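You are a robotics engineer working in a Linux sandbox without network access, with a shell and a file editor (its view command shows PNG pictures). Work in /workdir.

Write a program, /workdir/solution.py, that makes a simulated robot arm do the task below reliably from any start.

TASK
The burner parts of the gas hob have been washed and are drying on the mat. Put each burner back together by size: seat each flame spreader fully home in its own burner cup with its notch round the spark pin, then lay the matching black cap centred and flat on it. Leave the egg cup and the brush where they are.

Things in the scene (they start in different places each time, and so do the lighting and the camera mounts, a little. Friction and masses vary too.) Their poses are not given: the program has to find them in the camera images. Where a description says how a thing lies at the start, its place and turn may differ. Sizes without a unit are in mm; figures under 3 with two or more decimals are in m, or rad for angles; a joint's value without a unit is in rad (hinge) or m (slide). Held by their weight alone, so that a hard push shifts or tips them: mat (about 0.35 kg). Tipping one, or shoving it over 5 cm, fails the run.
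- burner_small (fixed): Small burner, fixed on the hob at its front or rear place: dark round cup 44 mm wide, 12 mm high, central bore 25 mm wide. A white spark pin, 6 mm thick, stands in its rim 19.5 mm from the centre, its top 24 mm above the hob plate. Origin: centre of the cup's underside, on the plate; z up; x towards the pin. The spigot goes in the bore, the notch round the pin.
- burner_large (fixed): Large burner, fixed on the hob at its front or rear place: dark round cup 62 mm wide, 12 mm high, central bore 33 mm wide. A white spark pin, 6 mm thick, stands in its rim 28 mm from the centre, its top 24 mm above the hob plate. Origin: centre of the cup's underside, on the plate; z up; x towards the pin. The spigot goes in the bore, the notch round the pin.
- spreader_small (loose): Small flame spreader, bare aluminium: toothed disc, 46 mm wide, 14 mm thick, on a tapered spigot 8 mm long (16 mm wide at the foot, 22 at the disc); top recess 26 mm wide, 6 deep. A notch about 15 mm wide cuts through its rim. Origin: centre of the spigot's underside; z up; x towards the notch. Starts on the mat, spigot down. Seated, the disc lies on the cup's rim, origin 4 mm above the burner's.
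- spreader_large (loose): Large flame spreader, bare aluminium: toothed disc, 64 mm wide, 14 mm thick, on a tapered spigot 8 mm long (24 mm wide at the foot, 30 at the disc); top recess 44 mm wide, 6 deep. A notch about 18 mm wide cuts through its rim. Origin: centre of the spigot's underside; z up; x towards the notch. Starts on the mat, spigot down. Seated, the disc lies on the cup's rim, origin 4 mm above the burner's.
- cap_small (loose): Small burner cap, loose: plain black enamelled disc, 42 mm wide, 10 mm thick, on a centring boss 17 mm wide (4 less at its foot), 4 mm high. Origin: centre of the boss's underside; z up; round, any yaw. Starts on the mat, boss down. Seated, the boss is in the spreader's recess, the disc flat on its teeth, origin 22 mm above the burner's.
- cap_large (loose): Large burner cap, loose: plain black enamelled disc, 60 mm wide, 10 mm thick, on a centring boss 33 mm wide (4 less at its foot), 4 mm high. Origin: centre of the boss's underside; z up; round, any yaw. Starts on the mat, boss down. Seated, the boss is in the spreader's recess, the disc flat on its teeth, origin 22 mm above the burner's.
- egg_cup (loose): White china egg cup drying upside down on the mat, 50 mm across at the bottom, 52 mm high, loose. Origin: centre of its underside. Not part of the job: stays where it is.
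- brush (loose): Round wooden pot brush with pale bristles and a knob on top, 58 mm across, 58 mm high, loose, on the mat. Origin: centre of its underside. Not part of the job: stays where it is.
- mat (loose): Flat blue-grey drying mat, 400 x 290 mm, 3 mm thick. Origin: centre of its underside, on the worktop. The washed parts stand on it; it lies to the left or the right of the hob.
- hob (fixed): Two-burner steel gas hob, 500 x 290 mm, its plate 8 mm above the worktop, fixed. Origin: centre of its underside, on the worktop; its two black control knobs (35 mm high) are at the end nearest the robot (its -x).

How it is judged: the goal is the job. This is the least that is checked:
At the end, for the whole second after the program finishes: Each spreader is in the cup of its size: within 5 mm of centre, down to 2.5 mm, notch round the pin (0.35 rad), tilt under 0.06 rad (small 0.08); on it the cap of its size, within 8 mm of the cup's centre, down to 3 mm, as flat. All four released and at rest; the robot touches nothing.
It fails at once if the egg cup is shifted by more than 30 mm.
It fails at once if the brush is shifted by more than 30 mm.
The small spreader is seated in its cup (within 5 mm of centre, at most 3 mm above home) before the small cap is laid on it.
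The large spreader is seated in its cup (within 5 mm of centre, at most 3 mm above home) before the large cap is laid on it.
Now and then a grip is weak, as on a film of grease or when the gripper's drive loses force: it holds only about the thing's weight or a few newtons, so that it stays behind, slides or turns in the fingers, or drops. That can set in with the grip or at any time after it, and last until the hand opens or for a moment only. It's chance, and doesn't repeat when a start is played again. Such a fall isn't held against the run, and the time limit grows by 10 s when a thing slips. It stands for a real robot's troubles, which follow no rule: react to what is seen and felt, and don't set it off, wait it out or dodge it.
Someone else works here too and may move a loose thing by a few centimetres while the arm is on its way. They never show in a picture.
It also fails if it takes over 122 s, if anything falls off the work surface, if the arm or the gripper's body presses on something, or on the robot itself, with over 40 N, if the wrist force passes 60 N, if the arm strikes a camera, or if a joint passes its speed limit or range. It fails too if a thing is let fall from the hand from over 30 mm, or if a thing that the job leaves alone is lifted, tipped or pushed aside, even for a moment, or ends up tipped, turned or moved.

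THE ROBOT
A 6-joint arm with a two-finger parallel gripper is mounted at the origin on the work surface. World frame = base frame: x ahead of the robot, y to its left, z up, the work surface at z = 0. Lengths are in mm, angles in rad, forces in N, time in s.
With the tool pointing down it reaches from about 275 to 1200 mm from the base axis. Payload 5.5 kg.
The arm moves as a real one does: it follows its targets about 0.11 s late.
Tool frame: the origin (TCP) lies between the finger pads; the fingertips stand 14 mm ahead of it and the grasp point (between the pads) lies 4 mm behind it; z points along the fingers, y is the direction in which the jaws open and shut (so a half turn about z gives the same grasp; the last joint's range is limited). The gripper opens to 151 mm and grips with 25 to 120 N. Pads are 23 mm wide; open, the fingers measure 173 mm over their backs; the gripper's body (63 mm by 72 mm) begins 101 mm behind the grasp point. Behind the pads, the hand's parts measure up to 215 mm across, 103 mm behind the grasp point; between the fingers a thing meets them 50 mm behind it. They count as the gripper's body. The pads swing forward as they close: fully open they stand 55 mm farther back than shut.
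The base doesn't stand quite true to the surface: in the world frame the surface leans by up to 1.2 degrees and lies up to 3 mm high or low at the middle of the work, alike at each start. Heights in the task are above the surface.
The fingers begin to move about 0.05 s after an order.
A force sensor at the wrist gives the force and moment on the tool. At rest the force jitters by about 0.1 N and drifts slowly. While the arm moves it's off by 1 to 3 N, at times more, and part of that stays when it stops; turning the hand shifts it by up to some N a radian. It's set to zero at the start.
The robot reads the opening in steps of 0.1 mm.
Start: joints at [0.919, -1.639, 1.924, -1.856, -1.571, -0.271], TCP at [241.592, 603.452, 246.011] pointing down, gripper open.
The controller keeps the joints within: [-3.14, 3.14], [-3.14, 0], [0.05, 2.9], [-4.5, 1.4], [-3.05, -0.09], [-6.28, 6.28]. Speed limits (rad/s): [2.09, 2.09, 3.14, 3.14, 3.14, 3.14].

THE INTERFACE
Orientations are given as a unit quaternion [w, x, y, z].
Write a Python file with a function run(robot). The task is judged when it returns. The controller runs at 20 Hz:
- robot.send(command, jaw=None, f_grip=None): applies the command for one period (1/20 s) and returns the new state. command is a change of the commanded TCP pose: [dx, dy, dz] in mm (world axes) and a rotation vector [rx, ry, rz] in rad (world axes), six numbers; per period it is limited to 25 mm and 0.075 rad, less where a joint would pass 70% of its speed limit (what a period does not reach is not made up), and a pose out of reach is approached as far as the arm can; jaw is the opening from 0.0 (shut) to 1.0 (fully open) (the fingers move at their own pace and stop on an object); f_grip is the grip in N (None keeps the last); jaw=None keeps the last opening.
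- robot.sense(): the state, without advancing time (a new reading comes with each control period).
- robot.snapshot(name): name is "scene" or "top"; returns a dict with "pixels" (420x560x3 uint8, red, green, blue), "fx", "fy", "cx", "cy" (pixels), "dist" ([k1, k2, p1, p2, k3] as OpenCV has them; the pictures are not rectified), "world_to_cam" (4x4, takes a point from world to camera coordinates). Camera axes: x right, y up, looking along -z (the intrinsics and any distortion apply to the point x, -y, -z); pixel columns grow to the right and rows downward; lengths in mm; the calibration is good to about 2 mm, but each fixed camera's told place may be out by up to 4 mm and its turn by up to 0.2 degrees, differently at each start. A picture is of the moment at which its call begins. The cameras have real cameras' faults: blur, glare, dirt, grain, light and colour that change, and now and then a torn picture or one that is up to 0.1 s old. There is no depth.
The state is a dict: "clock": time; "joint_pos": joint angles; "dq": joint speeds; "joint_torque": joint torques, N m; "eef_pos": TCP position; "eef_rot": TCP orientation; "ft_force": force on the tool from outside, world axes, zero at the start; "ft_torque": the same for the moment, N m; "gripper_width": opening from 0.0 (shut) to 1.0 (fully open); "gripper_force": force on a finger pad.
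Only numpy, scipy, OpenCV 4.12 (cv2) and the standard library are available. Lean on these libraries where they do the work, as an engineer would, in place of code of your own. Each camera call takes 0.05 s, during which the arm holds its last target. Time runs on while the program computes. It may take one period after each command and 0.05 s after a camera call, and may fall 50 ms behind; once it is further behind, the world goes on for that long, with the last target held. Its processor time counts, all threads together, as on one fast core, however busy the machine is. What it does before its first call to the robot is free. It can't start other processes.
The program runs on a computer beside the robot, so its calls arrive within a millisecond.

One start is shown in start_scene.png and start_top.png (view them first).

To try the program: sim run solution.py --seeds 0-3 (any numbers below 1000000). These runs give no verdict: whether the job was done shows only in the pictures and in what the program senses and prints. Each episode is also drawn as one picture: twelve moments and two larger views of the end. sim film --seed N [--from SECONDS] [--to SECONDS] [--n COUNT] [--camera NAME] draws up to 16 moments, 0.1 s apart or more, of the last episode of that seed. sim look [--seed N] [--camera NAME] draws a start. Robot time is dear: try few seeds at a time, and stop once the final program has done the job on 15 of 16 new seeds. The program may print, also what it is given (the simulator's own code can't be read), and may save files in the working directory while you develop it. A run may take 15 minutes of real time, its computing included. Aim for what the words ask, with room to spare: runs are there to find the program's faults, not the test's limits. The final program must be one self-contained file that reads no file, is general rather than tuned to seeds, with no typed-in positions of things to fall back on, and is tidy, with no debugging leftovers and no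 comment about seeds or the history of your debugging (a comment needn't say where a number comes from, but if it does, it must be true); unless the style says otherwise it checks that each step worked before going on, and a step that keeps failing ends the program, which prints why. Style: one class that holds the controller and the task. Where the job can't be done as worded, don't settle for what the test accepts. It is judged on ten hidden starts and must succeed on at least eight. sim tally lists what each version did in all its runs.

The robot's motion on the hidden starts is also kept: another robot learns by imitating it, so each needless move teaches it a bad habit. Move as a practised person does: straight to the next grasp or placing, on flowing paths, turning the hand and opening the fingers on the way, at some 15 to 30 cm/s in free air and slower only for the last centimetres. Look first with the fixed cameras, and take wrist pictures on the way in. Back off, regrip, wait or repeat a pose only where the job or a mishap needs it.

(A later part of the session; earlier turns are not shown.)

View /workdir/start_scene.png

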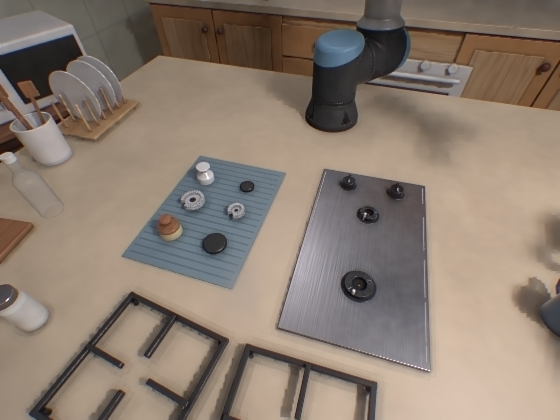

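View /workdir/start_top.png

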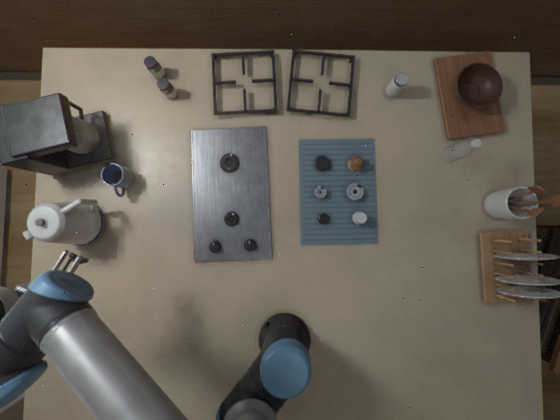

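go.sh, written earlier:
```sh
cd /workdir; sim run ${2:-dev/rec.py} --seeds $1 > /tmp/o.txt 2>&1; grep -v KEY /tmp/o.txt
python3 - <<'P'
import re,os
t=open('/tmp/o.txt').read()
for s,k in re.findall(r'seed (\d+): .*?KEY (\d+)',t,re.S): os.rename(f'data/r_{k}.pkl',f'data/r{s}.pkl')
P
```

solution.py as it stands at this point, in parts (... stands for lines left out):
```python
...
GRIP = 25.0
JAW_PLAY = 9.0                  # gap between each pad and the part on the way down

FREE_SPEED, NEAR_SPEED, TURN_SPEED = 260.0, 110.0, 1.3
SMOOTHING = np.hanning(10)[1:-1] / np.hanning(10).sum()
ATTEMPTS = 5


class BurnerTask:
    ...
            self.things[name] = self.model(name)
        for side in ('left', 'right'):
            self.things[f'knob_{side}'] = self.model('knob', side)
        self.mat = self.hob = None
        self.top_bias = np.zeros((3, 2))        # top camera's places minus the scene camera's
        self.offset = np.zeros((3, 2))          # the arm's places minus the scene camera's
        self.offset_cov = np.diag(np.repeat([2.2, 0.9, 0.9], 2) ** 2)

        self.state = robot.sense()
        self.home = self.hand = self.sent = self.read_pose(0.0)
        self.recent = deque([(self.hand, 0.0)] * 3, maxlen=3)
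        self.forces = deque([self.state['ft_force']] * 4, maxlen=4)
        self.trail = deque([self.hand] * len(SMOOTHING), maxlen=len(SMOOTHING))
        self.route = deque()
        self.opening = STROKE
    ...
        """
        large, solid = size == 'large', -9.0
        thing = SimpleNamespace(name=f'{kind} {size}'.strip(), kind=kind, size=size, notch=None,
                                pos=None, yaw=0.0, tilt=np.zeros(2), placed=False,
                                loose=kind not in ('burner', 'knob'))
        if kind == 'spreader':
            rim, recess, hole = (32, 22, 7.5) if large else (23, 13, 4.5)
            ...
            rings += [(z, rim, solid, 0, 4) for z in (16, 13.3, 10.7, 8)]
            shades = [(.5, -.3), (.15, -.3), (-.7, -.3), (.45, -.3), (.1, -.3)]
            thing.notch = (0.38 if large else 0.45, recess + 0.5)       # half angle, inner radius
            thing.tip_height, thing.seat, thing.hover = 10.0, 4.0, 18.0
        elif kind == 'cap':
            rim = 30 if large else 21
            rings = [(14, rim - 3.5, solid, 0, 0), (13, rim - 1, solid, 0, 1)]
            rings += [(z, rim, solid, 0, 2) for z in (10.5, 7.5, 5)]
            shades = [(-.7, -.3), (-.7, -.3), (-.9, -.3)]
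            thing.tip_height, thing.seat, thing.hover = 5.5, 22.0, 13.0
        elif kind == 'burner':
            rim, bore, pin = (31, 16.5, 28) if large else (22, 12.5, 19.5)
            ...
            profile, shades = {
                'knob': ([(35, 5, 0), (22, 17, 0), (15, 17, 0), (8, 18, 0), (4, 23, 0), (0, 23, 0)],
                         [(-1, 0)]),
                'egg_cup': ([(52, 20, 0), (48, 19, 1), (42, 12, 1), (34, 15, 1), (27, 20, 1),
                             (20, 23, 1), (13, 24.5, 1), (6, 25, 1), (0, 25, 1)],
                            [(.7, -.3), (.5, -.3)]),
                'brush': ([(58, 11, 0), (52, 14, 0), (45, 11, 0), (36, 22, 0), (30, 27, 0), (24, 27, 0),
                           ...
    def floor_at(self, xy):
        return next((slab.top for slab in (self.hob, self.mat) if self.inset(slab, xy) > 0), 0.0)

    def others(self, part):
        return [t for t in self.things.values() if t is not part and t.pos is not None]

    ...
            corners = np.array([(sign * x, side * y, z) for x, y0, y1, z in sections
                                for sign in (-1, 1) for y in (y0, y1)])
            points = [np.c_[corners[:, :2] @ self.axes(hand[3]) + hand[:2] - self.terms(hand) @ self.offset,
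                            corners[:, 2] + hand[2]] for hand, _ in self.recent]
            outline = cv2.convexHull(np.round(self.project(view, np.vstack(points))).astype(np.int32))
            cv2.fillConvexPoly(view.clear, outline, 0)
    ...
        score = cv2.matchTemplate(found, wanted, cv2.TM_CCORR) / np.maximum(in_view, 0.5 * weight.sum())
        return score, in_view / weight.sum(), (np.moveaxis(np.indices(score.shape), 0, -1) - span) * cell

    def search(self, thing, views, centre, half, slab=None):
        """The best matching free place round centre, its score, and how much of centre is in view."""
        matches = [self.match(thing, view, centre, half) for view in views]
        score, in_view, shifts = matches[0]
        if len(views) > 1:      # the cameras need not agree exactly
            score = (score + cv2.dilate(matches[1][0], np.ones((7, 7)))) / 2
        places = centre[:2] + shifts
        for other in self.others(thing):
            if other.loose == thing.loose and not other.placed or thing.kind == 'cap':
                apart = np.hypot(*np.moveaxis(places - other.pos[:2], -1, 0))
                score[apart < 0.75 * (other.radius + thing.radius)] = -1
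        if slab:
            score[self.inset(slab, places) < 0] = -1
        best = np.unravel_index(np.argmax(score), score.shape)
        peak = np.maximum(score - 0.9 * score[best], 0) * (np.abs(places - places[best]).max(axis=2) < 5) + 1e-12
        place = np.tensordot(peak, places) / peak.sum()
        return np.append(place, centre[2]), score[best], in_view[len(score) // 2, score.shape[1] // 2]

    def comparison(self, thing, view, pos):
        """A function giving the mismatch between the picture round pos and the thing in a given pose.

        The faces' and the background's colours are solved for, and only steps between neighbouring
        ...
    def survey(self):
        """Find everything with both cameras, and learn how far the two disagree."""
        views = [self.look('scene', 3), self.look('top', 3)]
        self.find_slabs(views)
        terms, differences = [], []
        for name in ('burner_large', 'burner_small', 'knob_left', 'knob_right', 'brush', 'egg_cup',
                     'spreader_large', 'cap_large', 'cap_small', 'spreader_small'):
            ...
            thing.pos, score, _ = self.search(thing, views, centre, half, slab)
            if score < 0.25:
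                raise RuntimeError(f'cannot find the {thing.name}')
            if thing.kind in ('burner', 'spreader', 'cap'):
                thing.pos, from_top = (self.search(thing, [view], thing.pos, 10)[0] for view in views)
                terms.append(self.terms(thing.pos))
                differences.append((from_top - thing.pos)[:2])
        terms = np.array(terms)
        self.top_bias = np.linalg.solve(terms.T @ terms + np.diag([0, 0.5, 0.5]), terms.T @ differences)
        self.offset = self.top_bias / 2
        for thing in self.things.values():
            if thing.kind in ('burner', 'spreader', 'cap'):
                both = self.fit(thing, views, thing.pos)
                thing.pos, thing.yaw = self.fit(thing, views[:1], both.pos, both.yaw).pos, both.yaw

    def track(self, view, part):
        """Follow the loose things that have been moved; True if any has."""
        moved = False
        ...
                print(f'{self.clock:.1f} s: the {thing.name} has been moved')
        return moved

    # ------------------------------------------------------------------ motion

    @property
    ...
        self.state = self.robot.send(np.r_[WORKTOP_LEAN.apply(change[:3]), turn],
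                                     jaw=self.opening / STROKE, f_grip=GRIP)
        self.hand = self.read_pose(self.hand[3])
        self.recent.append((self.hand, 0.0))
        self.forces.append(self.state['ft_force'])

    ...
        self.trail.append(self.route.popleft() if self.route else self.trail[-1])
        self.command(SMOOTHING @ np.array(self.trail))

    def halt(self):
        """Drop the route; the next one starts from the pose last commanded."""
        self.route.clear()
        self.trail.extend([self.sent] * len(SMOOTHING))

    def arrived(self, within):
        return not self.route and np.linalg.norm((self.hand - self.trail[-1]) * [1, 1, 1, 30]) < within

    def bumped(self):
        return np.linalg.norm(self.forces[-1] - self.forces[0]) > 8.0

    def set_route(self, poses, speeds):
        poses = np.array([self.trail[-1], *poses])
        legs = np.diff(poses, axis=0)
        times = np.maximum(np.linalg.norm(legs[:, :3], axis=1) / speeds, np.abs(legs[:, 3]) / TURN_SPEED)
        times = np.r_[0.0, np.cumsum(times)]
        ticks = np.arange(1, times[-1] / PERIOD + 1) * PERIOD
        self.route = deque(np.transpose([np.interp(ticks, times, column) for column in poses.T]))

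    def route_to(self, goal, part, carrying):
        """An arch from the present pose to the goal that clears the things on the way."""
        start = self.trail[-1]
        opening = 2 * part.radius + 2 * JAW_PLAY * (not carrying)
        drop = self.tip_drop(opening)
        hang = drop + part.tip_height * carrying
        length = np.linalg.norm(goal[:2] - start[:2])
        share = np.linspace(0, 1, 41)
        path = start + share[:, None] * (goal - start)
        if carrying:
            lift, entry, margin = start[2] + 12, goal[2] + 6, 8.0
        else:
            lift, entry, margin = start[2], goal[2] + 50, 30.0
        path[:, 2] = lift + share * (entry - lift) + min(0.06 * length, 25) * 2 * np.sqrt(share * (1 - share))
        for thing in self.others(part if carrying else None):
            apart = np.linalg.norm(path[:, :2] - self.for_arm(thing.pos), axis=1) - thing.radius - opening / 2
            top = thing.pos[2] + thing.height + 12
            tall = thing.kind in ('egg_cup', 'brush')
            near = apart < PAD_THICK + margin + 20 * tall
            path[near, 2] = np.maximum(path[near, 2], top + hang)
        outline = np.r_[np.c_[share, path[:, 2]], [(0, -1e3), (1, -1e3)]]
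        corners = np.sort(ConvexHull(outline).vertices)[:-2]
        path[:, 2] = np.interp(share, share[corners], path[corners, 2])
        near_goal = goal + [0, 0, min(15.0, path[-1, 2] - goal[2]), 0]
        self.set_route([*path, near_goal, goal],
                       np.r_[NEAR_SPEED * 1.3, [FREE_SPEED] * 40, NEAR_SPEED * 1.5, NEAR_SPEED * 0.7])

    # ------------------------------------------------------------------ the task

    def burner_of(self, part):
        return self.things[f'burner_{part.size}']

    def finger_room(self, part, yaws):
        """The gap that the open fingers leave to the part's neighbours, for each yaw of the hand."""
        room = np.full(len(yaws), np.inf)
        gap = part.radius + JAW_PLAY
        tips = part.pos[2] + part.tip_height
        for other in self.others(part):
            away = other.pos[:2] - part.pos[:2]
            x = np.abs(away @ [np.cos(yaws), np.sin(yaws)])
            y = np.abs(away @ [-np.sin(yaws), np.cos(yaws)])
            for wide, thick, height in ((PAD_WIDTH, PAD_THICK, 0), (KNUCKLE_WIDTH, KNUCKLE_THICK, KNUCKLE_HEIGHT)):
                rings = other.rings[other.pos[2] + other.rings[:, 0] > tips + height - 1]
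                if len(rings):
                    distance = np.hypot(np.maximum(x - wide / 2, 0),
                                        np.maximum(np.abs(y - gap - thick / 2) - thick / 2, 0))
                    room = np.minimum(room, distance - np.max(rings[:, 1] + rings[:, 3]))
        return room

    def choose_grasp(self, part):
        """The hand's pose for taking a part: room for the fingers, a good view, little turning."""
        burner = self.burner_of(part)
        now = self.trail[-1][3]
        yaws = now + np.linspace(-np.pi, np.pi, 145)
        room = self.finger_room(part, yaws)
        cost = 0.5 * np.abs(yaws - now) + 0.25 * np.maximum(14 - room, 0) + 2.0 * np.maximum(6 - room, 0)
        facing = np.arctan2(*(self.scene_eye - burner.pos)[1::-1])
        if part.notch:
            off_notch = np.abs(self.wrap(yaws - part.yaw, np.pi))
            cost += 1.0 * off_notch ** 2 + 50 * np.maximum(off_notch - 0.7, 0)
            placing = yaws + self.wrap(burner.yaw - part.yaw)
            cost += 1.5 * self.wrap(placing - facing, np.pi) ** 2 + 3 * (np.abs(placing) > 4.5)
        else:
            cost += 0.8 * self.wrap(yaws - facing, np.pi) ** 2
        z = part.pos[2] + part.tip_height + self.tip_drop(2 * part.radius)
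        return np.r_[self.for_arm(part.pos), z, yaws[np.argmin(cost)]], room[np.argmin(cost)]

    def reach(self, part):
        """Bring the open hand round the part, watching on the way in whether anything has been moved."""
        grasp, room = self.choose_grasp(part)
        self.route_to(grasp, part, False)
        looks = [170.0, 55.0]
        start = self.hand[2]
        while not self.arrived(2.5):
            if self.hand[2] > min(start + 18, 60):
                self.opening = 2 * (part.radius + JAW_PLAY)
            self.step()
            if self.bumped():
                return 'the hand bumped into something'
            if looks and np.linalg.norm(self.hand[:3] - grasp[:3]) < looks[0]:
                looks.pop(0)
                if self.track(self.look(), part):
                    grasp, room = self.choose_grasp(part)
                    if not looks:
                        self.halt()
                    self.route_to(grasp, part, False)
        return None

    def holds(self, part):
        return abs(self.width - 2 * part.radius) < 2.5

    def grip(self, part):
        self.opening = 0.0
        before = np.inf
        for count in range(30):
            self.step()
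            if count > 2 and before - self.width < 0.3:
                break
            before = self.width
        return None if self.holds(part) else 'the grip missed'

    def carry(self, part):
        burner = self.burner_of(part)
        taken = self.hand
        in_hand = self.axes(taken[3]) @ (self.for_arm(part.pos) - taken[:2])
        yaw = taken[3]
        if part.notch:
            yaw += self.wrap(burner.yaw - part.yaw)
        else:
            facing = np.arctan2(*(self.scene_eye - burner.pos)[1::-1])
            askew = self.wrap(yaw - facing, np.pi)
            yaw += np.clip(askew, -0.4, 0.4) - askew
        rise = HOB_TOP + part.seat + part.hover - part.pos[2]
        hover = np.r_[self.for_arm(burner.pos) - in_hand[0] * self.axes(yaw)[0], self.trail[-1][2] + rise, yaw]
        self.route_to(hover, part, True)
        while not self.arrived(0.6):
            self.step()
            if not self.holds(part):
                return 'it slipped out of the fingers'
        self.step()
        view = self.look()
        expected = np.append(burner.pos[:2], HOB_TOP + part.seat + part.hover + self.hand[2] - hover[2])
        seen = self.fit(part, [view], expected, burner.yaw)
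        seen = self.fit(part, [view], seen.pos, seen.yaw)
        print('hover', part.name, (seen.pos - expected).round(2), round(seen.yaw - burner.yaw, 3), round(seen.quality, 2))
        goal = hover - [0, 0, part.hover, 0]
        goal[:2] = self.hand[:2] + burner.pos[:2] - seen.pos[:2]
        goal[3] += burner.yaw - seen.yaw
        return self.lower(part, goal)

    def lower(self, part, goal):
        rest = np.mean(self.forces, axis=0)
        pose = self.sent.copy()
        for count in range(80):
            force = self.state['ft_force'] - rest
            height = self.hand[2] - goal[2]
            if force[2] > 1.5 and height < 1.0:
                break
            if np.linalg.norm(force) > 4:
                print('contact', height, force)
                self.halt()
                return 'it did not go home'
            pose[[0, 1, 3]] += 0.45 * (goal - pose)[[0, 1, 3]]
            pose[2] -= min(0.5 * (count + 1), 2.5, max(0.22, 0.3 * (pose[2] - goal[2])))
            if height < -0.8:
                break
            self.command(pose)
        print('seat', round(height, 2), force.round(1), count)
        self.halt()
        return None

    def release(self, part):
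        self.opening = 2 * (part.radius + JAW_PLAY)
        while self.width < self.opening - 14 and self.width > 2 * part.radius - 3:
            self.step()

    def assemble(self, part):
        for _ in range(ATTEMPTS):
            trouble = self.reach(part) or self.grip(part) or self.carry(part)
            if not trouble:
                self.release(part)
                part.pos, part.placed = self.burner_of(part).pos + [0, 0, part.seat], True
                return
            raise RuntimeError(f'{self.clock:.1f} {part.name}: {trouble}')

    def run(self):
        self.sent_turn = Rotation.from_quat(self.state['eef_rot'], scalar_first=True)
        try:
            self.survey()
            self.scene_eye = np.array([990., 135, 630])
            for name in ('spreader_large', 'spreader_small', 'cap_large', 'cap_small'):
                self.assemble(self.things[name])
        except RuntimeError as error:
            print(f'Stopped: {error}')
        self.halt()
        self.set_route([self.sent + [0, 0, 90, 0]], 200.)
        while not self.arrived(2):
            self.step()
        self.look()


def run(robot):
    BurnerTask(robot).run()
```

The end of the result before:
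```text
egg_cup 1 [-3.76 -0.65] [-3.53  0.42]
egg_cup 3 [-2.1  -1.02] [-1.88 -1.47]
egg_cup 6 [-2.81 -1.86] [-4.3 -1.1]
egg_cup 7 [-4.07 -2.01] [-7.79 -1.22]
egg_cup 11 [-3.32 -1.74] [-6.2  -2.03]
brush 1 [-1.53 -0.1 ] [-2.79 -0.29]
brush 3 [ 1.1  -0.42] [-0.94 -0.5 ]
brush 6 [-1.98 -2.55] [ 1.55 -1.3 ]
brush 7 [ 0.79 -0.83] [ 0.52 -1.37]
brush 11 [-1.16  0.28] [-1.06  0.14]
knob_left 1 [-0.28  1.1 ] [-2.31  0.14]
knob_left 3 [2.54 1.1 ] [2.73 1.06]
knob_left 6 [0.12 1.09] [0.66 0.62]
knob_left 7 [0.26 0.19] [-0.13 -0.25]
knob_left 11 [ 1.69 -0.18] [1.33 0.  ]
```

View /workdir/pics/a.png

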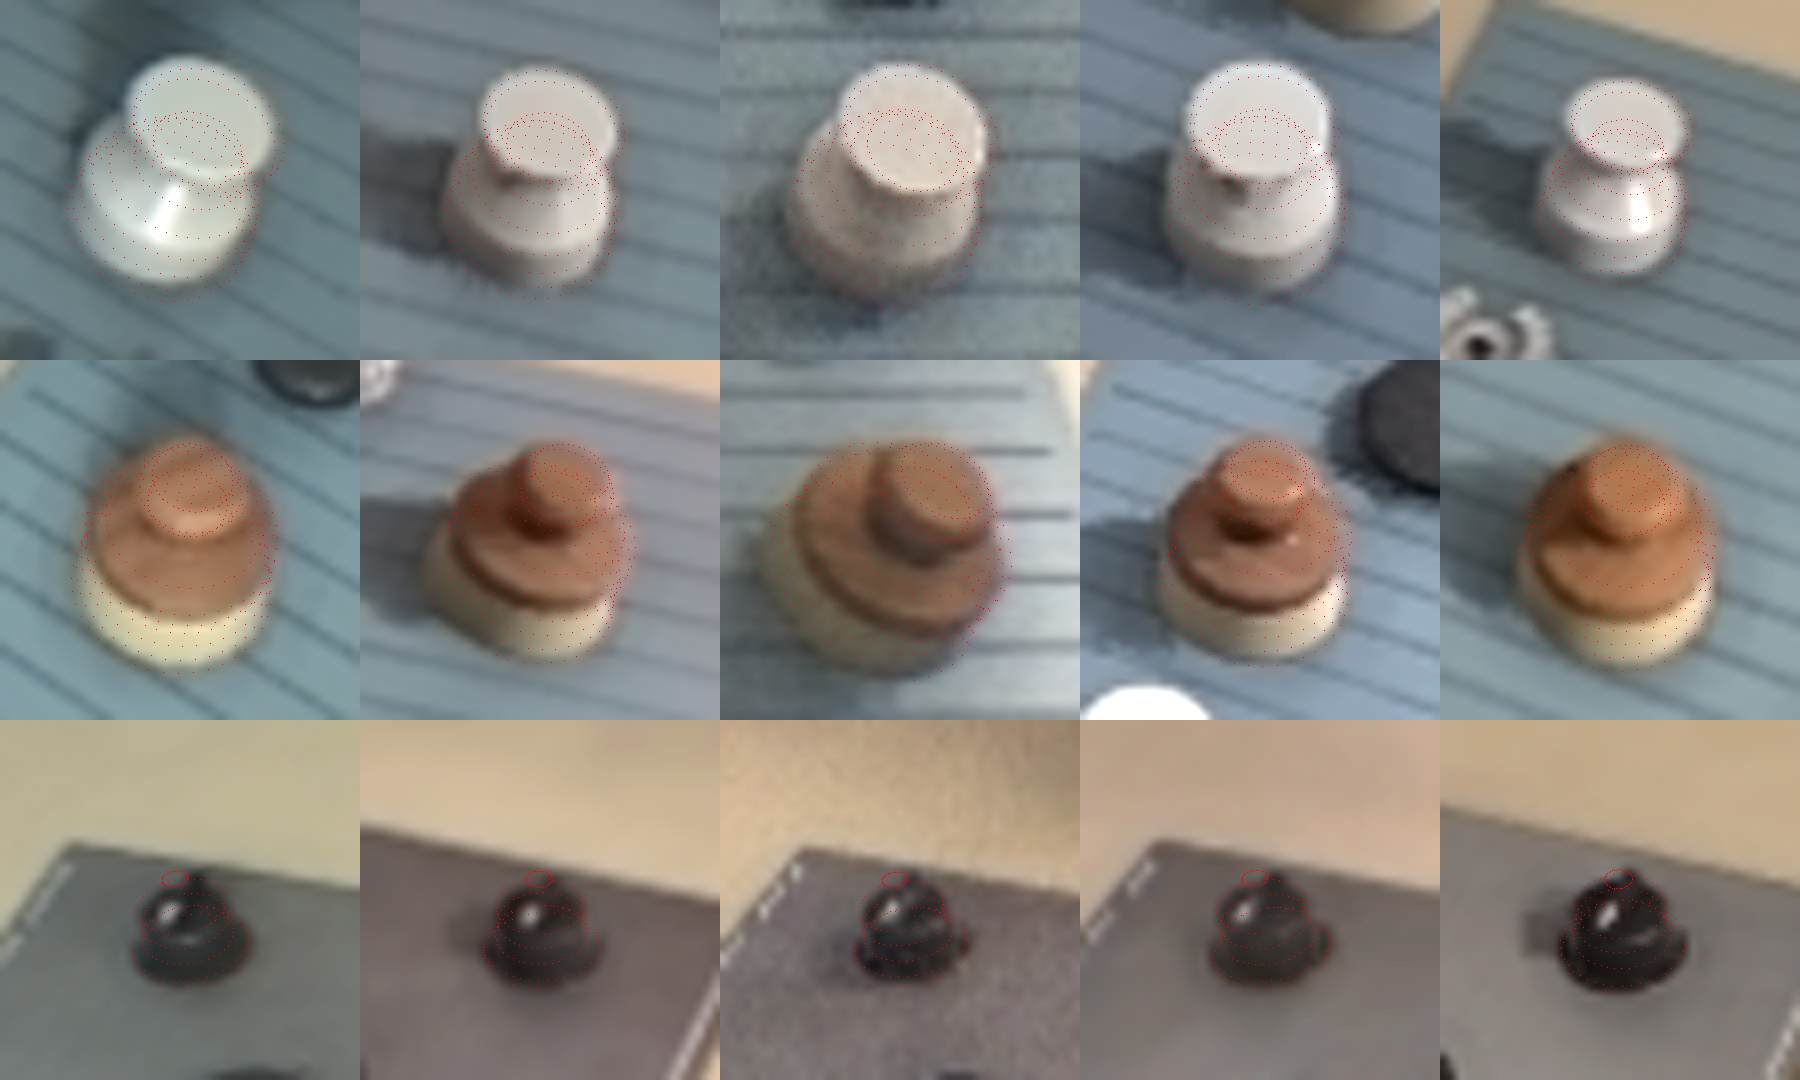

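```bash
cd /workdir; python3 - <<'E'
s=open('solution.py').read()
def rep(a,b,n=1):
    global s
    assert s.count(a)>=1,a
    s=s.replace(a,b)
rep("""[(52, 20, 0), (48, 19, 1), (42, 12, 1), (34, 15, 1), (27, 20, 1),
                             (20, 23, 1), (13, 24.5, 1), (6, 25, 1), (0, 25, 1)],""","""[(52, 19.5, 0), (48, 18, 1), (42, 11, 1), (34, 14, 1), (26, 19, 1),
                             (18, 23.5, 1), (12, 24, 1), (6, 24.5, 1), (0, 25, 1)],""")
rep("""        self.mat = self.hob = None
""","""        self.parts = [self.things[f'{kind}_{size}'] for kind in ('spreader', 'cap') for size in ('large', 'small')]
        self.mat = self.hob = self.scene_eye = None
""")
rep("np.repeat([2.2, 0.9, 0.9], 2)","np.repeat([2.8, 1.0, 1.0], 2)")
rep("""        self.home = self.hand = self.sent = self.read_pose(0.0)
        self.recent = deque([(self.hand, 0.0)] * 3, maxlen=3)
""","""        self.hand = self.sent = self.read_pose(0.0)
        self.sent_turn = Rotation.from_quat(self.state['eef_rot'], scalar_first=True)
        self.recent = deque([self.hand] * 3, maxlen=3)
""")
rep("for hand, _ in self.recent","for hand in self.recent")
rep("self.recent.append((self.hand, 0.0))","self.recent.append(self.hand)")
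rep("""pos=None, yaw=0.0, tilt=np.zeros(2), placed=False,
                                loose""","""pos=None, yaw=0.0, tilt=np.zeros(2), askew=False,
                                placed=False, checked=False, attempts=0, loose""")
rep("""    def others(self, part):""","""    def burner_of(self, part):
        return self.things[f'burner_{part.size}']

    def seat_of(self, part):
        return self.burner_of(part).pos + [0, 0, part.seat]

    def others(self, part):""")
a=s.index("    def search("); b=s.index("    def comparison(")
s=s[:a]+'''    def search(self, thing, views, centre, half, slab=None):
        """The best place for the thing round centre, its score, and how much of centre is in view."""
        matches = [self.match(thing, view, centre, half) for view in views]
        score, in_view, shifts = matches[0]
        if len(views) > 1:      # the cameras need not agree exactly
            slack = np.ones((7, 7) if slab else (3, 3))
            score = (score + cv2.dilate(matches[1][0], slack)) / 2
        places = centre[:2] + shifts
        for other in self.others(thing):
            if other.pos[2] + other.middle > centre[2] + 2:     # no room here at this height
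                apart = np.hypot(*np.moveaxis(places - other.pos[:2], -1, 0))
                score[apart < 0.6 * (other.radius + thing.radius)] = -1
        if slab:
            score[self.inset(slab, places) < 0] = -1
        best = np.unravel_index(np.argmax(score), score.shape)
        peak = np.maximum(score - 0.9 * score[best], 1e-12) * (np.abs(places - places[best]).max(axis=2) < 5)
        place = np.append(np.tensordot(peak, places) / peak.sum(), centre[2])
        return place, score[best], in_view[len(score) // 2, score.shape[1] // 2]

'''+s[b:]
rep("""        self.find_slabs(views)
""","""        self.scene_eye = views[0].eye
        self.find_slabs(views)
""")
rep("""            if thing.kind in ('burner', 'spreader', 'cap'):
                thing.pos, from_top = (self.search(thing, [view], thing.pos, 10)[0] for view in views)
                terms""","""            thing.pos, from_top = (self.search(thing, [view], thing.pos, 10)[0] for view in views)
            if thing.kind in ('burner', 'spreader', 'cap'):
                terms""")
a=s.index("    def track("); b=s.index("    # ------------------------------------------------------------------ motion")
s=s[:a]+'''    def track(self, view):
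        """Follow the loose things that someone has moved; True if there are any."""
        moved = False
        for thing in self.things.values():
            if not thing.loose or thing.placed or thing.askew:
                continue
            pos, score, in_view = self.search(thing, [view], thing.pos, 70)
            if np.linalg.norm(pos - thing.pos) < 6 or in_view < 0.3 or score < 0.36:
                continue
            if score > self.search(thing, [view], thing.pos, 4)[1] + 0.15:
                print(f'{self.clock:.1f} s: the {thing.name} has been moved by {pos-thing.pos} {score:.2f} hand {self.hand[:3]-pos}')
                thing.pos, moved = self.on_floor(view, pos), True
                if thing.kind in ('spreader', 'cap'):
                    found = self.fit(thing, [view], thing.pos)
                    thing.pos, thing.yaw = found.pos, found.yaw
        return moved

    def on_floor(self, view, pos):
        """Slide a place along the camera's line of sight until it rests on mat, hob or worktop."""
        for floor in (HOB_TOP, MAT_TOP, 0.0):
            place = pos + (pos - view.eye) * (floor - pos[2]) / (pos[2] - view.eye[2])
            if self.floor_at(place[:2]) >= floor:
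                return place

    def lies_flat(self, part, pos):
        """Whether a part at this place touches nothing that could prop it up."""
        return (abs(self.inset(self.mat, pos[:2])) > 0.45 * part.radius
                and not -part.radius - 4 < self.inset(self.hob, pos[:2]) < 0.45 * part.radius + 4
                and all(np.linalg.norm((other.pos - pos)[:2]) > other.radius + part.radius + 2
                        for other in self.others(part)))

    def at_home(self, part, found):
        """Whether a fitted pose is that of the part in its seat."""
        off = found.pos - self.seat_of(part)
        turned = abs(self.wrap(found.yaw - self.burner_of(part).yaw)) if part.notch else 0.0
        print(f'   home? {part.name} {off} {turned:.2f} tilt {found.tilt} q {found.quality:.2f}')
        return (np.linalg.norm(off[:2]) < 3.3 and off[2] < 2.5 and turned < 0.3
                and np.linalg.norm(found.tilt) < 0.12 and found.quality > 0.25)

    def astray(self, view):
        """The first newly placed part that the picture does not show in its seat."""
        for part in self.parts:
            if part.placed and not part.checked:
                _, score, in_view = self.search(part, [view], part.pos, 4)
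                if in_view > 0.7:
                    found = self.fit(part, [view], part.pos, self.burner_of(part).yaw)
                    print(f'   score {score:.2f}', end='')
                    if score < 0.3 or not self.at_home(part, found):
                        return part
                    part.checked = True
        return None

'''+s[b:]
a=s.index("    def bumped(")
s=s[:a]+'''    def bumped(self):
        return np.linalg.norm(self.forces[-1] - self.forces[0]) > 10.0 and self.forces[-1][2] > self.forces[0][2] - 3

    def set_route(self, poses, speeds):
        poses = np.array([self.trail[-1], *poses])
        legs = np.diff(poses, axis=0)
        times = np.maximum(np.linalg.norm(legs[:, :3], axis=1) / speeds, np.abs(legs[:, 3]) / TURN_SPEED)
        times = np.r_[0.0, np.cumsum(times)]
        ticks = np.arange(1, times[-1] / PERIOD + 1) * PERIOD
        self.route = deque(np.transpose([np.interp(ticks, times, column) for column in poses.T]))

    def route_to(self, goal, part, entry, load=0.0):
        """An arch over the things on the way, which ends with a straight descent of at least `entry`.

        `load` is how far the part hangs below the fingertips, if it is in the hand.
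        """
        start = self.trail[-1]
        opening = 2 * part.radius if load else 2 * (part.radius + JAW_PLAY)
        length = np.linalg.norm(goal[:2] - start[:2])
        share = np.linspace(0, 1, 41)
        path = start + share[:, None] * (goal - start)
        path[:, 2] = np.linspace(start[2] + (14 if load else 0), goal[2] + entry, len(share))
        path[:, 2] += min(0.12 * length, 40) * np.sqrt(share * (1 - share))
        for thing in self.others(part if load else None):
            gap = np.linalg.norm(path[:, :2] - self.for_arm(thing.pos), axis=1) - thing.radius - opening / 2
            near = gap < (KNUCKLE_THICK + 12 if thing.height > KNUCKLE_HEIGHT else PAD_THICK + 10) + 15 * (not load)
            over = thing.pos[2] + thing.height + 13 + load + self.tip_drop(opening)
            path[near, 2] = np.maximum(path[near, 2], over)
        corners = np.sort(ConvexHull(np.r_[np.c_[share, path[:, 2]], [(0, -1e3), (1, -1e3)]]).vertices)[:-2]
        path[:, 2] = np.interp(share, share[corners], path[corners, 2])
        self.set_route([*path, goal + [0, 0, min(15.0, entry), 0], goal],
                       np.r_[NEAR_SPEED, [FREE_SPEED] * 40, 1.3 * NEAR_SPEED, 0.6 * NEAR_SPEED])

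    def follow(self, within):
        while not self.arrived(within):
            self.step()

    def rise(self):
        """Lift the hand clear of everything."""
        pose = self.trail[-1].copy()
        pose[2] = max(pose[2], CLEAR_HEIGHT)
        self.set_route([pose], 0.8 * FREE_SPEED)
        self.follow(5.0)

    # ------------------------------------------------------------------ taking a part

    def finger_room(self, part, yaws, tips):
        """The gap that the open fingers leave to the part's neighbours, for each yaw of the hand."""
        room = np.full(len(yaws), np.inf)
        for other in self.others(part):
            away = other.pos[:2] - part.pos[:2]
            x = np.abs(away @ [np.cos(yaws), np.sin(yaws)])
            y = np.abs(away @ [-np.sin(yaws), np.cos(yaws)]) - part.radius
            for wide, thick, height in ((PAD_WIDTH, PAD_THICK, 0), (KNUCKLE_WIDTH, KNUCKLE_THICK, KNUCKLE_HEIGHT)):
                rings = other.rings[other.pos[2] + other.rings[:, 0] > tips + height - 1]
                if len(rings):
                    distance = np.hypot(np.maximum(x - wide / 2, 0), y - np.clip(y, 0, JAW_PLAY + thick))
                    room = np.minimum(room, distance - np.max(rings[:, 1] + rings[:, 3]))
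        return room

    def facing(self, part):
        """The hand's yaw at which the scene camera looks between the fingers, at the part's burner."""
        x, y, _ = self.scene_eye - self.burner_of(part).pos
        return np.arctan2(y, x)

    def choose_grasp(self, part):
        """The hand's pose and opening for a part: room for the fingers, a good view, little turning."""
        now = self.trail[-1][3]
        yaws = now + np.linspace(-np.pi, np.pi, 145)
        cost = 0.5 * np.abs(yaws - now) + 3 * (np.abs(yaws) > YAW_LIMIT)
        tips = part.pos[2] + part.tip_height
        if part.askew:      # pinch it where its rim is at mid height
            lean = np.arctan2(part.tilt[1], part.tilt[0])
            cost += 20 * np.linalg.norm(part.tilt) * np.abs(np.cos(yaws - lean))
            floor = max(self.floor_at(part.pos[:2] + (part.radius + 20) * np.array([np.cos(a), np.sin(a)]))
                        for a in np.arange(12) * np.pi / 6)
            tips = max(tips - 1, floor + 1.5)
        elif part.notch:
            placing = yaws + self.wrap(self.burner_of(part).yaw - part.yaw)
            cost += 1.5 * self.wrap(placing - self.facing(part), np.pi) ** 2 + 3 * (np.abs(placing) > YAW_LIMIT)
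        else:
            cost += 0.8 * self.wrap(yaws - self.facing(part), np.pi) ** 2
        if part.notch:
            off_notch = np.abs(self.wrap(yaws - part.yaw, np.pi))
            cost += off_notch ** 2 * (not part.askew) + 30 * np.maximum(off_notch - 0.95, 0)
        for tips in tips + np.arange(8.0):      # a higher grip may clear what the part lies against
            room = self.finger_room(part, yaws, tips)
            best = np.argmin(cost + 0.2 * np.maximum(14 - room, 0) + 1.5 * np.maximum(5 - room, 0))
            if room[best] > -2:
                play = min(JAW_PLAY, (JAW_PLAY + room[best]) / 2)
                pose = np.r_[self.for_arm(part.pos), tips + self.tip_drop(2 * part.radius), yaws[best]]
                return pose, 2 * (part.radius + play)
        raise RuntimeError(f'there is no room for the fingers round the {part.name}')

    def fingers_free(self):
        """Whether the fingertips are above everything near them."""
        return all(self.tips > t.pos[2] + t.height + 4 for t in self.others(None)
                   if np.linalg.norm(self.for_arm(t.pos) - self.hand[:2]) < t.radius + 30)

    def reach(self, part):
        """Bring the open hand round the part, looking on the way in for anything that has changed."""
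        grasp, opening = self.choose_grasp(part)
        self.route_to(grasp, part, 50)
        looks = deque([170.0, 55.0])        # distances from the grasp
        while not self.arrived(2.5):
            if self.fingers_free():
                self.opening = opening
            self.step()
            if self.bumped():
                self.flinch(12)
                return 'the hand bumped into something'
            if looks and np.linalg.norm(self.hand[:3] - grasp[:3]) < looks[0] and self.fingers_free():
                looks.popleft()
                view = self.look()
                stray = self.astray(view) if looks else None
                if stray:
                    self.reconsider(stray)
                    return None if part.placed or not stray.placed else self.reach(part)
                if self.track(view):
                    chosen, opening = self.choose_grasp(part)
                    if np.linalg.norm((chosen - grasp) * [1, 1, 1, 30]) > 3:
                        if not looks:
                            self.halt()
                            looks.append(40.0)
                        grasp = chosen
                        self.route_to(grasp, part, 50)
        return None

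    def holds(self, part):
        return self.opening == 0 and abs(self.width - 2 * part.radius) < (5.0 if part.askew else 2.5)

    def grip(self, part):
        self.opening = 0.0
        for count in range(30):
            before = self.width
            self.step()
            if count > 2 and before - self.width < 0.3:
                break
        if not self.holds(part):
            return 'the grip missed'
        return 'it lay askew' if part.askew else None

    # ------------------------------------------------------------------ placing a part

    def carry(self, part):
        """Carry the part while it stays in the fingers."""
        while not self.arrived(0.7):
            self.step()
            if not self.holds(part):
                return 'it slipped out of the fingers'
            if self.bumped():
                self.flinch(12)
                return 'it bumped into something'
        return None

    def place(self, part):
        """Carry the part over its burner, sight it there, and lower it into its seat."""
        burner, seat, taken = self.burner_of(part), self.seat_of(part), self.hand
        if part.notch:
            yaw = taken[3] + self.wrap(burner.yaw - part.yaw)
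        else:
            turned = self.wrap(taken[3] - self.facing(part), np.pi)
            yaw = taken[3] + np.clip(turned, -0.4, 0.4) - turned
        goal = np.r_[self.for_arm(seat), taken[2] + seat[2] - part.pos[2], yaw]
        self.route_to(goal + [0, 0, part.hover, 0], part, 6, part.tip_height)
        trouble = self.carry(part)
        if trouble:
            return trouble
        self.step()
        for _ in range(2):      # the first picture may be a late or torn one
            seen = self.sight(part, taken, seat + [0, 0, self.hand[2] - goal[2]])
            if seen:
                break
            self.step()
        else:
            return 'it has shifted in the fingers'
        goal[:2] = self.hand[:2] + seat[:2] - seen.pos[:2]
        if part.notch:
            goal[3] += self.wrap(burner.yaw - seen.yaw) + part.dither
        height = self.lower(part, goal)
        print(f'   seat {height:.2f}')
        if not self.holds(part):
            return 'it slipped out of the fingers'
        if height > part.slack:
            part.dither = -part.dither + 0.12 * (part.dither <= 0)
            return 'it did not go home'
        if abs(height) < 1.0:
            self.offset, self.offset_cov = seen.offset, seen.offset_cov
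        self.release(part)
        part.pos, part.placed, part.checked = seat, True, False
        return None

    def sight(self, part, taken, expected):
        """The held part's pose as the scene camera sees it, or None if it is not as it was gripped.

        The part is midway between the jaws, and as far along them as when it was taken.  That tests
        the sighting, and gives a Kalman update of the offset between the camera and the arm.
        """
        view, notch = self.look(), self.burner_of(part).yaw
        along, across = self.axes(self.hand[3])
        along_then = self.axes(taken[3])[0]
        seen = self.fit(part, [view], self.search(part, [view], expected, 12)[0], notch)
        leaning = self.fit(part, [view], seen.pos, seen.yaw, tilts=[across])
        in_hand = self.for_arm(seen.pos) - self.hand[:2]
        error = np.array([across @ in_hand, along @ in_hand - along_then @ (self.for_arm(part.pos) - taken[:2])])
        here, there = self.terms(seen.pos), self.terms(part.pos)
        rows = np.array([np.kron(here, across), np.kron(here, along) - np.kron(there, along_then)])
        spread = rows @ self.offset_cov @ rows.T + np.diag([0.8, 1.1]) ** 2
        gain = self.offset_cov @ rows.T @ np.linalg.inv(spread)
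        seen.offset = self.offset - (gain @ error).reshape(3, 2)
        seen.offset_cov = self.offset_cov - gain @ rows @ self.offset_cov
        print(f'{self.clock:.1f} sight {part.name} d {(seen.pos-expected)[:2]} err {error} chi {error @ np.linalg.solve(spread, error):.1f} yaw {seen.yaw - notch:.2f} tilt {leaning.tilt@across:.2f} q {seen.quality:.2f} {leaning.quality:.2f}')
        steady = (error @ np.linalg.solve(spread, error) < 16 and abs(seen.yaw - notch) < 0.35
                  and np.linalg.norm(leaning.tilt) < 0.25 and seen.quality > 0.15)
        return seen if steady else None

    def lower(self, part, goal):
        """Lower the held part until it touches, giving way sideways; returns the height above the goal."""
        rest = np.mean(self.forces, axis=0)
        pose, goal = self.sent.copy(), goal.copy()
        for count in range(100):
            force, height = self.state['ft_force'] - rest, self.hand[2] - goal[2]
            sideways = np.linalg.norm(force[:2])
            guided = sideways > max(1.8, 0.5 * force[2]) and 0.5 < height < 8 and force[2] < 12
            if height < -1.0 or not self.holds(part) or force[2] > 2.0 and not guided:
                break
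            if guided:      # the tapered spigot meets the edge of the bore
                print('   guided', height, force)
                goal[:2] += 0.3 * force[:2] / sideways
                pose[2] = self.hand[2] - 0.1
            else:
                left = pose[2] - goal[2]
                pose[2] -= min(0.6 * (count + 1), max(1.1, 0.5 * (left - 9)), max(0.2, 0.3 * left))
            pose[[0, 1, 3]] += 0.5 * (goal - pose)[[0, 1, 3]]
            self.command(pose)
        self.flinch(0.1)
        return height

    def flinch(self, rise):
        """Cancel the motion still under way, and stop a little above the place of contact."""
        touch = self.hand
        self.command(touch + [0, 0, max(rise, 1.5 * (touch[2] - self.sent[2])), 0])
        self.halt(touch + [0, 0, rise, 0])

    def release(self, part):
        self.opening = 2 * (part.radius + JAW_PLAY)
        self.step()

    # ------------------------------------------------------------------ mishaps

    def put_down(self, part):
        """Stand the part on the nearest free piece of the hob plate, where it settles level."""
        grid = np.mgrid[-1:1:41j, -1:1:25j].reshape(2, -1).T * (self.hob.half - part.radius - 15)
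        spots = self.hob.centre + grid @ self.axes(self.hob.yaw)
        room = np.min([np.linalg.norm(spots - t.pos[:2], axis=1) - t.radius for t in self.others(part)], axis=0)
        cost = np.linalg.norm(spots - self.hand[:2], axis=1) + 10 * np.maximum(part.radius + 40 - room, 0)
        spot = np.append(spots[np.argmin(cost)], HOB_TOP)
        goal = np.r_[self.for_arm(spot), HOB_TOP + part.tip_height + self.tip_drop(self.width), self.sent[3]]
        self.route_to(goal + [0, 0, 16, 0], part, 6, part.tip_height + 15)
        if not self.carry(part):
            self.lower(part, goal - [0, 0, 3, 0])

    def recover(self, part):
        """Let go of the part, safely if it is still held, and find out where it lies."""
        if self.holds(part):
            self.put_down(part)
        near = np.append(self.hand[:2], 0.0)
        self.release(part)
        self.rise()
        part.pos, part.askew = None, False
        view = self.look('scene', 3)
        self.track(view)
        pos, score, _ = self.search(part, [view], near + [0, 0, self.floor_at(near[:2])], 130)
        found = self.fit(part, [view], self.on_floor(view, pos))
        print(f'{self.clock:.1f} recover near {near} found {found.pos} {score:.2f} q {found.quality:.2f}')
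        if score > 0.45 and found.quality > 0.4 and self.lies_flat(part, found.pos):
            part.pos, part.yaw = found.pos, found.yaw
        else:
            self.locate(part, near)

    def reconsider(self, part):
        print(f'{self.clock:.1f} s: the {part.name} does not look seated')
        self.locate(part, part.pos)

    def locate(self, part, near):
        """Draw the arm out of the top camera's way and find a part's full pose with both cameras."""
        self.rise()
        side = np.clip(near[1] + 170 * np.sign(near[1] or 1.0), -520, 520)
        self.set_route([[ASIDE_X, side, 140, self.trail[-1][3]]], FREE_SPEED)
        self.follow(5.0)
        part.pos, part.placed = None, False
        views = [self.look('scene', 3), self.look('top', 3)]
        for centre, half in ((near[:2], 130), (WORK_CENTRE, WORK_HALF)):
            pos, score, _ = max((self.search(part, views, np.append(centre, z), half) for z in range(2, 39, 6)),
                                key=lambda hit: hit[1])
            if score > 0.4:
                break
        else:
            raise RuntimeError(f'cannot find the {part.name} lying face up')
        found = self.fit(part, views, pos, None, True, np.eye(2))
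        found = self.fit(part, views, found.pos, None, True, np.eye(2))
        print(f'{self.clock:.1f} locate {pos} {score:.2f} {found}')
        part.pos, part.yaw, part.tilt = found.pos, found.yaw, found.tilt
        part.askew = not self.lies_flat(part, found.pos)
        if not part.askew:
            part.pos = self.on_floor(views[0], found.pos)
        elif self.at_home(part, found):
            part.pos, part.askew, part.placed, part.checked = self.seat_of(part), False, True, True

    # ------------------------------------------------------------------ the task

    def run(self):
        try:
            self.survey()
            while part := next((part for part in self.parts if not part.placed), None):
                part.attempts += 1
                if part.attempts > ATTEMPTS:
                    raise RuntimeError(f'the {part.name} is not seated after {ATTEMPTS} attempts')
                trouble = self.reach(part) or self.grip(part) or self.place(part)
                if trouble:
                    print(f'{self.clock:.1f} s: {part.name}: {trouble}')
                    self.recover(part)
                if all(part.placed for part in self.parts):
                    self.rise()
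                    stray = self.astray(self.look())
                    if stray:
                        self.reconsider(stray)
            print('Both burners are back together.')
        except RuntimeError as error:
            print(f'Stopped: {error}')
            self.rise()


def run(robot):
    BurnerTask(robot).run()
'''
rep('''    def halt(self):
        """Drop the route; the next one starts from the pose last commanded."""
        self.route.clear()
        self.trail.extend([self.sent] * len(SMOOTHING))''','''    def halt(self, pose):
        """Drop the route and stop at this pose."""
        self.route.clear()
        self.trail.extend([pose] * len(SMOOTHING))''')
rep("                            self.halt()\n","                            self.halt(self.sent)\n")
rep("FREE_SPEED, NEAR_SPEED, TURN_SPEED = 260.0, 110.0, 1.3\n","FREE_SPEED, NEAR_SPEED, TURN_SPEED = 270.0, 125.0, 1.35\nCLEAR_HEIGHT = 90.0             # TCP height at which the fingers pass over everything\nASIDE_X = 330.0                 # drawn in this far, the arm leaves the top camera's view free\nYAW_LIMIT = 4.5                 # keeps the last joint well within its range\n")
rep("thing.tip_height, thing.seat, thing.hover = 10.0, 4.0, 18.0","thing.tip_height, thing.seat, thing.hover, thing.slack = 9.7, 4.0, 18.0, 5.0")
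rep("thing.tip_height, thing.seat, thing.hover = 5.5, 22.0, 13.0","thing.tip_height, thing.seat, thing.hover, thing.slack = 5.3, 22.0, 13.0, 2.8")
rep("attempts=0, loose","attempts=0, dither=0.0, loose")
# the next part is chosen in run(); a stray part interrupts the reach
rep("""                stray = self.astray(view) if looks else None
                if stray:
                    self.reconsider(stray)
                    return None if part.placed or not stray.placed else self.reach(part)
""","""                if looks and self.review(view):
                    return INTERRUPTED
""")
rep("""    def reconsider(self, part):
        print(f'{self.clock:.1f} s: the {part.name} does not look seated')
        self.locate(part, part.pos)
""","""    def review(self, view):
        \"\"\"Take a closer look at a placed part that does not seem seated; True if there is one.\"\"\"
        part = self.astray(view)
        if part:
            print(f'{self.clock:.1f} s: the {part.name} does not look seated')
            self.locate(part, part.pos)
        return part is not None
""")
rep("""                if trouble:
                    print(f'{self.clock:.1f} s: {part.name}""","""                if trouble and trouble != INTERRUPTED:
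                    print(f'{self.clock:.1f} s: {part.name}""")
rep("""                    stray = self.astray(self.look())
                    if stray:
                        self.reconsider(stray)
""","""                    self.review(self.look())
""")
rep("ATTEMPTS = 5\n","ATTEMPTS = 6\nINTERRUPTED = 'another part needs seeing to first'\n")
rep("if not thing.loose or thing.placed or thing.askew:","if not thing.loose or thing.placed or thing.askew or thing.pos is None:")
open('solution.py','w').write(s)
E
bash dev/go.sh 1,3,4,5 2>&1 | tail -80
```

```text
       score 0.68   home? spreader small [ 0.31 -0.19  0.  ] 0.01 tilt [0. 0.] q 0.56
    19.4 s: cap large: it slipped out of the fingers
    19.8 recover near [419.64  -8.59   0.  ] found [424.26 -45.84   0.  ] 0.77 q 0.84
    21.5 s: cap large: it slipped out of the fingers
    22.1 recover near [420.63 -48.91   0.  ] found [423.53 -49.05   0.  ] 0.76 q 0.84
    23.2 locate [425.17 -47.16   2.  ] 0.72 namespace(pos=array([424.64, -48.51,   0.69]), yaw=np.float64(0.0), tilt=array([ 0.02, -0.05]), quality=np.float64(0.7918853135158412))
       home? cap large [  7.09 181.5  -29.31] 0.00 tilt [ 0.02 -0.05] q 0.79
    25.4 s: cap large: it lay askew
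    27.6 recover near [ 445.93 -128.47    0.  ] found [ 450.65 -126.54    8.  ] 0.82 q 0.67
    30.0 sight cap large d [-0.25 -0.24] err [0.34 0.06] chi 0.1 yaw 0.00 tilt 0.02 q 0.63 0.64
       seat 0.13
       score 0.71   home? cap large [-1.07 -0.05  0.  ] 0.00 tilt [0. 0.] q 0.66
    36.4 sight cap small d [1.1  3.43] err [-2.39 -2.92] chi 9.1 yaw 0.00 tilt -0.04 q 0.58 0.58
       seat 0.19
       score 0.70   home? cap small [-0.88 -0.78  0.  ] 0.00 tilt [0. 0.] q 0.50
    Both burners are back together.
seed 3: ran (31.77 s, 0.33 s of it while the program computed)
  peaks (forces smoothed over 0.04 s; joint_speed as a share of its limit): {'wrist_N': 7.79, 'joint_speed': 0.52}
  printed:
    6.5 sight spreader large d [2.93 3.01] err [-3.6  -2.15] chi 1.5 yaw -0.05 tilt -0.04 q 0.38 0.40
       guided 6.0797082944286345 [2.02 2.04 2.67]
       guided 5.229357229492706 [3.57 3.3  2.3 ]
       guided 5.1706709250098655 [1.99 2.41 0.85]
       guided 5.270901703655795 [1.52 2.27 1.95]
       guided 3.945104396440783 [1.29 1.6  1.9 ]
       guided 3.1766223517649905 [2.47 2.3  1.64]
       guided 2.204370599514192 [1.34 1.39 1.88]
       guided 1.7124356920239592 [1.79 1.61 1.73]
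       seat 0.22
       score 0.69   home? spreader large [-0.71 -1.1   0.  ] 0.07 tilt [0. 0.] q 0.62
    13.4 sight spreader small d [-2.02 -5.2 ] err [4.19 3.62] chi 7.7 yaw -0.03 tilt -0.00 q 0.61 0.61
       seat -0.07
       score 0.63   home? spreader small [-0.11  0.11  0.  ] 0.03 tilt [0. 0.] q 0.60
    20.5 sight cap large d [0.16 1.46] err [-1.04 -1.18] chi 1.5 yaw 0.00 tilt 0.02 q 0.60 0.63
       seat -0.01
       score 0.69   home? cap large [-0.66 -1.55  0.  ] 0.00 tilt [0. 0.] q 0.51
    27.2 sight cap small d [2.03 1.11] err [ 0.04 -2.61] chi 3.5 yaw 0.00 tilt 0.00 q 0.60 0.60
       seat 0.13
       score 0.71   home? cap small [-3.32 -1.63  0.  ] 0.00 tilt [0. 0.] q 0.55
    28.8 s: the cap small does not look seated
    29.9 locate [ 392.62 -204.13   26.  ] 0.70 namespace(pos=array([ 396.19, -199.98,   30.6 ]), yaw=np.float64(0.0), tilt=array([ 0.03, -0.03]), quality=np.float64(0.4830348157227624))
       home? cap small [-2.13 -1.04  0.6 ] 0.00 tilt [ 0.03 -0.03] q 0.48
    Both burners are back together.
seed 4: ran (32.46 s, 0.41 s of it while the program computed)
  peaks (forces smoothed over 0.04 s; joint_speed as a share of its limit): {'wrist_N': 8.3, 'joint_speed': 0.34}
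  printed:
    7.5 sight spreader large d [0.72 2.19] err [1.97 1.7 ] chi 0.9 yaw -0.06 tilt 0.03 q 0.51 0.50
       seat 0.21
       score 0.73   home? spreader large [-0.18  0.73  0.  ] 0.00 tilt [0. 0.] q 0.64
    14.8 sight spreader small d [ 1.79 -1.4 ] err [-1.18  2.09] chi 1.6 yaw 0.02 tilt 0.09 q 0.47 0.49
       seat 0.10
       score 0.66   home? spreader small [-0.01  0.25  0.  ] 0.01 tilt [0. 0.] q 0.50
    22.1 sight cap large d [-0.82  0.13] err [ 0.13 -0.31] chi 0.1 yaw 0.00 tilt -0.03 q 0.54 0.59
       seat 0.31
       score 0.66   home? cap large [-1.01  0.14  0.  ] 0.00 tilt [0. 0.] q 0.46
    29.3 sight cap small d [ 0.55 -1.33] err [-1.14  1.15] chi 1.9 yaw 0.00 tilt 0.00 q 0.32 0.34
       seat 0.37
       score 0.63   home? cap small [-1.61  0.67  0.  ] 0.00 tilt [0. 0.] q 0.36
    Both burners are back together.
seed 5: ran (29.34 s, 0.39 s of it while the program computed)
  peaks (forces smoothed over 0.04 s; joint_speed as a share of its limit): {'wrist_N': 9.38, 'joint_speed': 0.57}
  printed:
    6.9 sight spreader large d [-0.41 -0.29] err [0.21 0.73] chi 0.0 yaw 0.01 tilt -0.00 q 0.61 0.62
       seat 0.25
       score 0.71   home? spreader large [ 0.15 -0.15  0.  ] 0.00 tilt [0. 0.] q 0.58
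    14.2 sight spreader small d [-0.05 -0.25] err [-0.36 -0.39] chi 0.1 yaw -0.03 tilt -0.00 q 0.58 0.60
       seat 0.09
    19.5 sight cap large d [-0.81  1.86] err [1.8  0.64] chi 3.3 yaw 0.00 tilt -0.01 q 0.31 0.32
       seat 0.17
       score 0.65   home? spreader small [ 0.17 -0.08  0.  ] 0.01 tilt [0. 0.] q 0.59
       score 0.65   home? cap large [-0.42 -1.04  0.  ] 0.00 tilt [0. 0.] q 0.41
    26.1 sight cap small d [0.72 0.53] err [-0.02  1.3 ] chi 0.7 yaw 0.00 tilt -0.05 q 0.44 0.47
       seat 0.13
       score 0.72   home? cap small [-1.37 -1.26  0.  ] 0.00 tilt [0. 0.] q 0.45
    Both burners are back together.
seed 1 drawn, picture: /workdir/pics/film_20_1.png
seed 3 drawn, picture: /workdir/pics/film_20_3.png
seed 4 drawn, picture: /workdir/pics/film_20_4.png
seed 5 drawn, picture: /workdir/pics/film_20_5.png
4 run
```

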